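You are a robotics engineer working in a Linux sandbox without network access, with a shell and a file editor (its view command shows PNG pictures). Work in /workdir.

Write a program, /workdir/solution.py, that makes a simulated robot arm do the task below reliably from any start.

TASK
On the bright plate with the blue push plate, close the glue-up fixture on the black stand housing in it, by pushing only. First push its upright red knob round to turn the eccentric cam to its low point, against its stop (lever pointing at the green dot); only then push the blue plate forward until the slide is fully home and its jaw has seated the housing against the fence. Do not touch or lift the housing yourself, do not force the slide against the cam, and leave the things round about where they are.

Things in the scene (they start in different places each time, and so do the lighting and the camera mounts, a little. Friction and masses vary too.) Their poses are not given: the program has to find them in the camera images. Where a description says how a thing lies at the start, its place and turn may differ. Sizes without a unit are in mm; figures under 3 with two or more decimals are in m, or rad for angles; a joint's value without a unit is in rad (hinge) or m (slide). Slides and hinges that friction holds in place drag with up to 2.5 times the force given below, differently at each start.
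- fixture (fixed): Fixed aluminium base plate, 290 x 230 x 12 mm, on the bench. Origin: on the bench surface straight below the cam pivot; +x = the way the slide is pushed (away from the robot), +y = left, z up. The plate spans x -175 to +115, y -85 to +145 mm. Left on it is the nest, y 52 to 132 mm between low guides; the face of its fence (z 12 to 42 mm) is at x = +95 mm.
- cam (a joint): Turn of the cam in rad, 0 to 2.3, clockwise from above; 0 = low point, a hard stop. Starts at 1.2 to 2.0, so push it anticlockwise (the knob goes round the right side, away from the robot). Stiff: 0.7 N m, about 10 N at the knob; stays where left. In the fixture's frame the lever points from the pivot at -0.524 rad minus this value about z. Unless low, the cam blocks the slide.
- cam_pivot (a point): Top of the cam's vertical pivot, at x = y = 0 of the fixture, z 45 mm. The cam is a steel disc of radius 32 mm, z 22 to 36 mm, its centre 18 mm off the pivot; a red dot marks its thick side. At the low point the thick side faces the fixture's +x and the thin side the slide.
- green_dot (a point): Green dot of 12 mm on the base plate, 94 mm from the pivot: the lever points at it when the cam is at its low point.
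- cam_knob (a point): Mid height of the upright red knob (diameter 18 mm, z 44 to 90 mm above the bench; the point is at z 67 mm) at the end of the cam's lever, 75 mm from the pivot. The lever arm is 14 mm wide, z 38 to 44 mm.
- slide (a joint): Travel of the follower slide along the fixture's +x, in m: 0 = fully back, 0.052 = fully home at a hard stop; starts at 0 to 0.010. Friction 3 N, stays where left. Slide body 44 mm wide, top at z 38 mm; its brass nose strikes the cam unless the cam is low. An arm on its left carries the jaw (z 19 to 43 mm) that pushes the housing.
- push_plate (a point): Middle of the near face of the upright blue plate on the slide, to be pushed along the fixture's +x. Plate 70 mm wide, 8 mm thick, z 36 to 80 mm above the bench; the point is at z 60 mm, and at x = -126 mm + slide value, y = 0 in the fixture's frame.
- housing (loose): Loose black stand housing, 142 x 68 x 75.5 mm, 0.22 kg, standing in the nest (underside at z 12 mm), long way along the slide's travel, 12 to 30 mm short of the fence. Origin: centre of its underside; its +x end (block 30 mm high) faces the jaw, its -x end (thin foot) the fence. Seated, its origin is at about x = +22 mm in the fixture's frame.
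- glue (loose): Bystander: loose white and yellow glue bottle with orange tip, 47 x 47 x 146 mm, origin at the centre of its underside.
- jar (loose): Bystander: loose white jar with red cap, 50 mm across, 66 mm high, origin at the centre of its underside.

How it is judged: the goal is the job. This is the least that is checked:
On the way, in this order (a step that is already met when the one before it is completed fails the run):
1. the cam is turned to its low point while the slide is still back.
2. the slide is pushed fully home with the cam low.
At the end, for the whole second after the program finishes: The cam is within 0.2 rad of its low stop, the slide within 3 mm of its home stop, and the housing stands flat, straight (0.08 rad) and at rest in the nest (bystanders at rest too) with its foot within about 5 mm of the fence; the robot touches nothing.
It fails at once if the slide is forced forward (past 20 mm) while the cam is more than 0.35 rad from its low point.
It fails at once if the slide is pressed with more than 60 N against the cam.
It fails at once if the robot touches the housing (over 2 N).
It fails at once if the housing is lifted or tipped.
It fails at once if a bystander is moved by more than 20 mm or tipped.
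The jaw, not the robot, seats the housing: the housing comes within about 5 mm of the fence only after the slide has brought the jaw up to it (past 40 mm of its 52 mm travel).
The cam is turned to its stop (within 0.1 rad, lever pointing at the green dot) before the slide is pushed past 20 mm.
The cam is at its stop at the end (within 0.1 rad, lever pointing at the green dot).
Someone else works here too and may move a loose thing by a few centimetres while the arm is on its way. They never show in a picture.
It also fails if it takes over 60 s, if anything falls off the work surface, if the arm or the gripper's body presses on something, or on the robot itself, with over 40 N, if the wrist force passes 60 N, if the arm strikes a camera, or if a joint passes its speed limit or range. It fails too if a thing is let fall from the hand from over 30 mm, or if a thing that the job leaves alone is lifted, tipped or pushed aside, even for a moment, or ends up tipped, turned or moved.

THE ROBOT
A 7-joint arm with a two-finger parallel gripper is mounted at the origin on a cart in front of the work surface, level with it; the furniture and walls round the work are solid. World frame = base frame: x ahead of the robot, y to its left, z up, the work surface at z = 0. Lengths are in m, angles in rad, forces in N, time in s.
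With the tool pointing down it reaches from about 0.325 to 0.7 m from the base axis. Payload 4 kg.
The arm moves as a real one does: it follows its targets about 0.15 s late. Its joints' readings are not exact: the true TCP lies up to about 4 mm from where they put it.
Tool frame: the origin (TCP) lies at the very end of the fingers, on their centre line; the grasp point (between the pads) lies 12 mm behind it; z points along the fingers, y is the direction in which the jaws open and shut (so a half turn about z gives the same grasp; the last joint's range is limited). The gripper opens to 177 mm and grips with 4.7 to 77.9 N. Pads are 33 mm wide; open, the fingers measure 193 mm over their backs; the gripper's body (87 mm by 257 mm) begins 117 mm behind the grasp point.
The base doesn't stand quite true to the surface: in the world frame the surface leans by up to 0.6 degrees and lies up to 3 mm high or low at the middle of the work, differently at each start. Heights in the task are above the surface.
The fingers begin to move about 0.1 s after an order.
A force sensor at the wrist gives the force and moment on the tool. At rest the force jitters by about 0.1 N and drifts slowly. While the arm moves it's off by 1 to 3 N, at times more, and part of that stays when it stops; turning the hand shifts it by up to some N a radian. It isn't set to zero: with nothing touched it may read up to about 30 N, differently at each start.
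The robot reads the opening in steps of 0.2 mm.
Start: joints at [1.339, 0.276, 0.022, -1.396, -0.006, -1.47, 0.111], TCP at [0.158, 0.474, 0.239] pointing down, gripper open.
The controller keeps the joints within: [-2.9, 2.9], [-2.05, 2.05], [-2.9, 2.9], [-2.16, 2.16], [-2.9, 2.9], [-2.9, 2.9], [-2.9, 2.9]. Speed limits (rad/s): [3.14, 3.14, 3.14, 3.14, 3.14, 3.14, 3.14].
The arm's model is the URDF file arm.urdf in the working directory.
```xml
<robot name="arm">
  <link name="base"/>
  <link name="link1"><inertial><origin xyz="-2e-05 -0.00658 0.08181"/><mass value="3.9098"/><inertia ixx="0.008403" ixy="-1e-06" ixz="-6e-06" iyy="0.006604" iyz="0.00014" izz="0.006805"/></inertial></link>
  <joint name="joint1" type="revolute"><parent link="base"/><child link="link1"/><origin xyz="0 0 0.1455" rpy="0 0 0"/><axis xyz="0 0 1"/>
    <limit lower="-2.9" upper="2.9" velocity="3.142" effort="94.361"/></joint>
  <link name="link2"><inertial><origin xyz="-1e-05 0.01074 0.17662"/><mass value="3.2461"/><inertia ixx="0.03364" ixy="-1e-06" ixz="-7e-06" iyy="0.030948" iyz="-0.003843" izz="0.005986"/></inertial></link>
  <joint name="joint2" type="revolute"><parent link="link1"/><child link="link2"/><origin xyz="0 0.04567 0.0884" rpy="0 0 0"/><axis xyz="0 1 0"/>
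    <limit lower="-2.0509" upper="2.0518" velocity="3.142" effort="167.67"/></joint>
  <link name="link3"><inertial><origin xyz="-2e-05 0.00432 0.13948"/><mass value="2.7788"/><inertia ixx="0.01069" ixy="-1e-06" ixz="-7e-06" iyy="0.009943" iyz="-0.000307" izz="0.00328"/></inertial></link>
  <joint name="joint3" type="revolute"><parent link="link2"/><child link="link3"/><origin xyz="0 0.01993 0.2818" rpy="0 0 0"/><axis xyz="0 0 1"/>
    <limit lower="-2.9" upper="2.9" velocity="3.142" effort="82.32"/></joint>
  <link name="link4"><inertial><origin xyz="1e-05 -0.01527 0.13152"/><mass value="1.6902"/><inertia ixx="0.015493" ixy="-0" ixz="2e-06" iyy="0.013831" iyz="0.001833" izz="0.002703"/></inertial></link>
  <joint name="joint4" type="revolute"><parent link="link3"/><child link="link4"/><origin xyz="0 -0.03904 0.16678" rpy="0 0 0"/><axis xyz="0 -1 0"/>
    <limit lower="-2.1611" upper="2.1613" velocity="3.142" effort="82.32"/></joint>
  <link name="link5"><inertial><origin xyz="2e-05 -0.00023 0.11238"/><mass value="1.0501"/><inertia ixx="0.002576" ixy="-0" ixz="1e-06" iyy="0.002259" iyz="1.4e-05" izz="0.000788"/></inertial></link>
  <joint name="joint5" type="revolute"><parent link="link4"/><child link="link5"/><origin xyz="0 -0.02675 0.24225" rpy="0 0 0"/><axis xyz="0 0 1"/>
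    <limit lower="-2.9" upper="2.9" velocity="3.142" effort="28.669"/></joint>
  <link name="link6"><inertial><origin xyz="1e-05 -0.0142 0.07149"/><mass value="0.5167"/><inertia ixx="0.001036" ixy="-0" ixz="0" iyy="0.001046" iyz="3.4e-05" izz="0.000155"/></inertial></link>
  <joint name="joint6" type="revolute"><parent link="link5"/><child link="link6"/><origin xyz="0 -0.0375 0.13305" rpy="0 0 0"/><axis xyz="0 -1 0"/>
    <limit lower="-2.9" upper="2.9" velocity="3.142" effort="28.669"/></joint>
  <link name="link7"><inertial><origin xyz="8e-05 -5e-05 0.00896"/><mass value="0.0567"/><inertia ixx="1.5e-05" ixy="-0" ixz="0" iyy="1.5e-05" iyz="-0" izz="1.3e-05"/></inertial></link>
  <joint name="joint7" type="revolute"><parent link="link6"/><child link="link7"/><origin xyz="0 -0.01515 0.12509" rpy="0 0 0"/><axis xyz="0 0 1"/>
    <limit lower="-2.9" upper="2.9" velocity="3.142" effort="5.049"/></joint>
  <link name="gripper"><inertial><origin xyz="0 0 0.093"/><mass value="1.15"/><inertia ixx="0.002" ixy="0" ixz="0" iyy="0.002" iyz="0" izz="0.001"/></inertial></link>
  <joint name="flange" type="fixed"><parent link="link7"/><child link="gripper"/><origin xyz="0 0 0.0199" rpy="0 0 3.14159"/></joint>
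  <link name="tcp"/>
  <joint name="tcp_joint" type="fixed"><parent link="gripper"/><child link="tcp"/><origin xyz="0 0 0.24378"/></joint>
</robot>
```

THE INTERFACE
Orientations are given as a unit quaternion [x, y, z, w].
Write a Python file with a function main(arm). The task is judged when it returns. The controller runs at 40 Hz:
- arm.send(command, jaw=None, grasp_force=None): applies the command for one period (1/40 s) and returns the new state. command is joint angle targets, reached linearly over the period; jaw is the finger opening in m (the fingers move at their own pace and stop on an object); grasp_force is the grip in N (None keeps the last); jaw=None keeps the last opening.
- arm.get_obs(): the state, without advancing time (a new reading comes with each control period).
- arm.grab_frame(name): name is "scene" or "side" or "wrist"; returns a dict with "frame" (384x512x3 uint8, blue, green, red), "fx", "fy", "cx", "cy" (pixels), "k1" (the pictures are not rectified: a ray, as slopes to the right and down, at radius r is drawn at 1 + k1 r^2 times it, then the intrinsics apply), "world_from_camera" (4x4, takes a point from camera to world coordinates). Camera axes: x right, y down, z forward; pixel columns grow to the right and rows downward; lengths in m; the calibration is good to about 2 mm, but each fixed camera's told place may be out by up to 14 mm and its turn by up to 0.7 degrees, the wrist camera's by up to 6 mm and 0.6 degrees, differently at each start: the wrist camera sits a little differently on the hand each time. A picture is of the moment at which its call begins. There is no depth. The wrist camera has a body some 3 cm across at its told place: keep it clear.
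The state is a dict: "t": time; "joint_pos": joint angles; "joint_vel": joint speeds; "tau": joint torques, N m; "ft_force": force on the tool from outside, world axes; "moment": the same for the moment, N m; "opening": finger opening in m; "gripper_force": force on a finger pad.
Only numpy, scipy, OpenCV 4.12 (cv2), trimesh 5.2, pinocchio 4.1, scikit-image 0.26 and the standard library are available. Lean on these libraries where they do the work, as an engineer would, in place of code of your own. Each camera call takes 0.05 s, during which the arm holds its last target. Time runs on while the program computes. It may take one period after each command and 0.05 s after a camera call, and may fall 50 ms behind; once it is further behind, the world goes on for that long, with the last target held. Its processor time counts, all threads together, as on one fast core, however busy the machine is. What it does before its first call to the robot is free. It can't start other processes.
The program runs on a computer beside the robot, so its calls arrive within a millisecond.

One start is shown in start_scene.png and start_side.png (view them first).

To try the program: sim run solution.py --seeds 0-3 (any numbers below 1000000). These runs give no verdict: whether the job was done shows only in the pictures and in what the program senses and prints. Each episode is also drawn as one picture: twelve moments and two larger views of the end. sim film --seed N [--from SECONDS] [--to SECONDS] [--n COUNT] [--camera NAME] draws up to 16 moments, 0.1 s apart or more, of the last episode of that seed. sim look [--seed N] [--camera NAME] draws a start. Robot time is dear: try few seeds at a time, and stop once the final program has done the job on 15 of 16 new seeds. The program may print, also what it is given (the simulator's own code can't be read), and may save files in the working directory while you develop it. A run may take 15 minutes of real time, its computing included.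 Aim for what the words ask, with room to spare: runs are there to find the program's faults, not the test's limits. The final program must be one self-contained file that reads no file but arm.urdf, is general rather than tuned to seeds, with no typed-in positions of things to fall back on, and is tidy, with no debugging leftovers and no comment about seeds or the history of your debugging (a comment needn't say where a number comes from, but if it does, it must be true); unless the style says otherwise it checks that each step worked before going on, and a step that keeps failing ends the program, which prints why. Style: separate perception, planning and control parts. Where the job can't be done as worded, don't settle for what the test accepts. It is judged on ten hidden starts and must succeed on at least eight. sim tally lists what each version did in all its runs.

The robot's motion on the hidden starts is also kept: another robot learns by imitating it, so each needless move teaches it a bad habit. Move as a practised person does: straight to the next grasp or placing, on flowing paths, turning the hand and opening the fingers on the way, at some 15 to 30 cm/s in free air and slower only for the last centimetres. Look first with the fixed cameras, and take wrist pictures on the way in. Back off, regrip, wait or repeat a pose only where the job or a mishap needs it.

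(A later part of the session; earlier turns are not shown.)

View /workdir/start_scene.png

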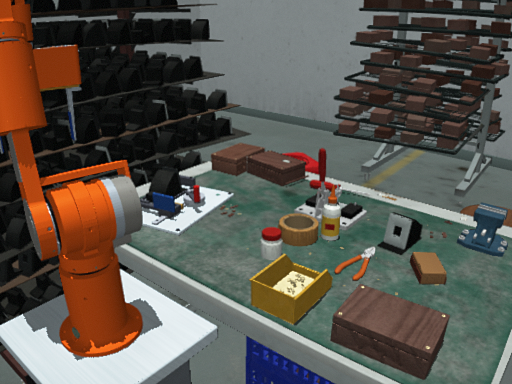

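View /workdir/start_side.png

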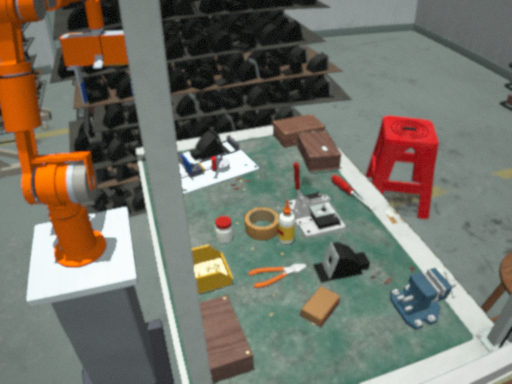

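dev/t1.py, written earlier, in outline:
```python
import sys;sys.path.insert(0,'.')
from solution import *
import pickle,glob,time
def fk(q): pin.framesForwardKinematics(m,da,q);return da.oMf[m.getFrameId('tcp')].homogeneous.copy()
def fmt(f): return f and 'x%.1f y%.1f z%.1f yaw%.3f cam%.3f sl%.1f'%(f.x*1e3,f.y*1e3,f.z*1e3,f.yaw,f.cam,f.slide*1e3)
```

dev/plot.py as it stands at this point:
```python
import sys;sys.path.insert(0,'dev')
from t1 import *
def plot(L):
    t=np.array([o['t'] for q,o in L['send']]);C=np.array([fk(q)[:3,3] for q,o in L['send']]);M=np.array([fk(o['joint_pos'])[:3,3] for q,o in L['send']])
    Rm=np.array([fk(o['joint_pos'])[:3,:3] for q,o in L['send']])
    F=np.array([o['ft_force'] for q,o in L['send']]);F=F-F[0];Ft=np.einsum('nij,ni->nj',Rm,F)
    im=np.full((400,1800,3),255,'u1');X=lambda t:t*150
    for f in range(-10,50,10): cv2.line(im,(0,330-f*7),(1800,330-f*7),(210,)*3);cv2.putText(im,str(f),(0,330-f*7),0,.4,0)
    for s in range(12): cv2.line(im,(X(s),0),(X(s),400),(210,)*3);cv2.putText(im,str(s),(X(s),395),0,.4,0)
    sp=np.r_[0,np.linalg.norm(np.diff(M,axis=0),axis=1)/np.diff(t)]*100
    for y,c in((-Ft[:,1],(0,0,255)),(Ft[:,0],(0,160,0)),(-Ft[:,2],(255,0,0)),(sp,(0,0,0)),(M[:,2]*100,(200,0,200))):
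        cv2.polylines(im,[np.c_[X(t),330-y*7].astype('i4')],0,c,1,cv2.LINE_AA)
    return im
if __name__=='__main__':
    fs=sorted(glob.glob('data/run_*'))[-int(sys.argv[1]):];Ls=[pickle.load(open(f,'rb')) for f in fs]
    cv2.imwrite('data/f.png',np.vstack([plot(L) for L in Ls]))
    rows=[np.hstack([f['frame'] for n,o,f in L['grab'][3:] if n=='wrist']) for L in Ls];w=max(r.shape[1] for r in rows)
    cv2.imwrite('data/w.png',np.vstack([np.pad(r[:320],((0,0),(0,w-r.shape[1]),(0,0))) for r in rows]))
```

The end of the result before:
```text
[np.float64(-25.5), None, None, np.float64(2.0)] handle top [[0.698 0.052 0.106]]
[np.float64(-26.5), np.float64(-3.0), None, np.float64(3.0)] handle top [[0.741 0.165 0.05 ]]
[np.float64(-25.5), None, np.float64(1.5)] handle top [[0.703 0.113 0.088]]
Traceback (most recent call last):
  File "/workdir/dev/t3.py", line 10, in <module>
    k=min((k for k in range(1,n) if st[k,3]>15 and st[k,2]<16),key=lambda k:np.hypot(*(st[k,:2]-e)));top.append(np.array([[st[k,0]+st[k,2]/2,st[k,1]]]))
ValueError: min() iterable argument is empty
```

```bash
cd /workdir; cat > dev/t3.py <<'E'
import sys;sys.path.insert(0,'dev')
from t1 import *
for f in sorted(glob.glob('data/run_*')):
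    L=pickle.load(open(f,'rb'));G=L['grab'];W=WristCamera(G[2][2],fk(G[2][1]['joint_pos']),G[2][1]['opening']);V=[View(G[0][2]),View(G[1][2])];g=locate_fixture(V);o=[]
    for n,_,sh in G[3:]:
        if n=='wrist': v=W.view(sh);g=measure_fixture(v,g)
    P=grid(np.arange(.62,.76,.003),np.arange(-.12,.02,.003),[0]);zs=np.arange(.10,.16,.005)
    sc=sum(v.sample(redness(v.image),P[:,None]+zs[:,None]*[0,0,1])[0].mean(1) for v in V);p=P[sc.argmax()];zs=np.arange(.05,.3,.002)
    print('gap',measure_gap(v,g),'handle',p.round(3),[zs[v.sample(redness(v.image),(p+zs[:,None]*[0,0,1])[None])[0][0]>.2][[0,-1]].round(3) for v in V])
E
python dev/t3.py; cat solution.py dev/tail.py > dev/logged.py; sim run dev/logged.py --seeds 22,33,30,54 || true
```

```text
gap 0.0020000000000000087 handle [ 0.653 -0.057  0.   ] [array([0.09, 0.2 ]), array([0.096, 0.18 ])]
gap 0.003000000000000006 handle [ 0.671 -0.003  0.   ] [array([0.12 , 0.166]), array([0.078, 0.166])]
gap 0.0015000000000000048 handle [ 0.653 -0.018  0.   ] [array([0.122, 0.162]), array([0.086, 0.174])]
gap 0.0010000000000000078 handle [ 0.65  -0.039  0.   ] [array([0.092, 0.176]), array([0.094, 0.176])]
gap 0.0010000000000000078 handle [ 0.665 -0.03   0.   ] [array([0.1  , 0.184]), array([0.098, 0.186])]
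seed 22: stopped at 4.23 s: the arm or the gripper's body pressed on something with over 40 N (gripper body/arm wrist3 on clamp_fixture_c0) (4.23 s)
  peaks (forces smoothed over 0.04 s; joint_speed as a share of its limit): {'wrist_N': 47.34, 'joint_speed': 0.48}
  printed:
    coarse x575.0 y52.6 z0.0 yaw0.363 cam 1.2 sl None
    seen x587.0 y44.0 z-3.7 yaw0.360 cam 1.237 sl None
    push False t 4.20 short 54.8 load 25.5 q7 -1.90
seed 33: ran (11.27 s)
  peaks (forces smoothed over 0.04 s; joint_speed as a share of its limit): {'wrist_N': 22.34, 'joint_speed': 0.49}
  printed:
    coarse x609.2 y79.3 z0.0 yaw0.431 cam 1.2 sl None
    seen x615.8 y90.6 z-3.8 yaw0.435 cam 1.202 sl None
    push True t 5.85 short -2.4 load 19.2 q7 -2.75
    seen x615.0 y91.6 z-3.7 yaw0.427 cam -0.013 sl 7.2
    push True t 9.00 short -1.9 load 10.5 q7 -1.78
    seen x615.9 y92.0 z-4.1 yaw0.433 cam -0.011 sl 53.7
    Closed: cam -0.01 rad, slide 53.7 mm, housing 0.5 mm from the fence.
seed 30: ran (10.27 s)
  peaks (forces smoothed over 0.04 s; joint_speed as a share of its limit): {'wrist_N': 22.74, 'joint_speed': 0.54}
  printed:
    coarse x456.2 y281.0 z0.0 yaw0.391 cam 1.605 sl None
    seen x460.5 y295.3 z-5.5 yaw0.328 cam 1.522 sl 5.6
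    push True t 4.83 short -0.6 load 20.5 q7 -2.23
    seen x456.5 y295.8 z-4.6 yaw0.325 cam 0.0 sl 6.1
    push True t 8.00 short -1.4 load 10.7 q7 -1.16
    seen x458.2 y296.8 z-5.2 yaw0.335 cam 0.005 sl 52.7
    Closed: cam 0.01 rad, slide 52.7 mm, housing 1.5 mm from the fence.
seed 54: ran (10.37 s)
  peaks (forces smoothed over 0.04 s; joint_speed as a share of its limit): {'wrist_N': 27.15, 'joint_speed': 0.51}
  printed:
    coarse x483.5 y262.3 z0.0 yaw0.373 cam 1.975 sl None
    seen x488.4 y275.0 z-1.9 yaw0.321 cam 1.919 sl 8.8
    push True t 5.17 short -0.9 load 17.4 q7 -2.29
    seen x485.8 y276.3 z-1.5 yaw0.319 cam 0.005 sl 9.0
    push True t 8.10 short -0.6 load 10.0 q7 -1.22
    seen x486.8 y276.6 z-1.7 yaw0.326 cam 0.006 sl 52.7
    Closed: cam 0.01 rad, slide 52.7 mm, housing 1.5 mm from the fence.
seed 22 drawn, picture: /workdir/pics/film_14_22.png
seed 30 drawn, picture: /workdir/pics/film_14_30.png
seed 33 drawn, picture: /workdir/pics/film_14_33.png
seed 54 drawn, picture: /workdir/pics/film_14_54.png
4 run
```

```bash
cd /workdir; sim film --seed 22 --from 3.5 --to 4.23 --n 6 --camera side;  sim film --seed 22 --from 3.5 --to 4.23 --n 6 --camera wrist; ls data/run_*; python dev/plot.py 4
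```

View /workdir/pics/film_14_22.png

View /workdir/data/w.png

View /workdir/data/f.png

```text
picture: /workdir/pics/part_0_22.png
picture: /workdir/pics/part_1_22.png
data/run_1799215097383.pkl
data/run_1799215097814.pkl
data/run_1799215401159.pkl
data/run_1799215402236.pkl
data/run_1799215403131.pkl
data/run_1799215530442.pkl
data/run_1799215535094.pkl
data/run_1799215535273.pkl
data/run_1799215535918.pkl
```

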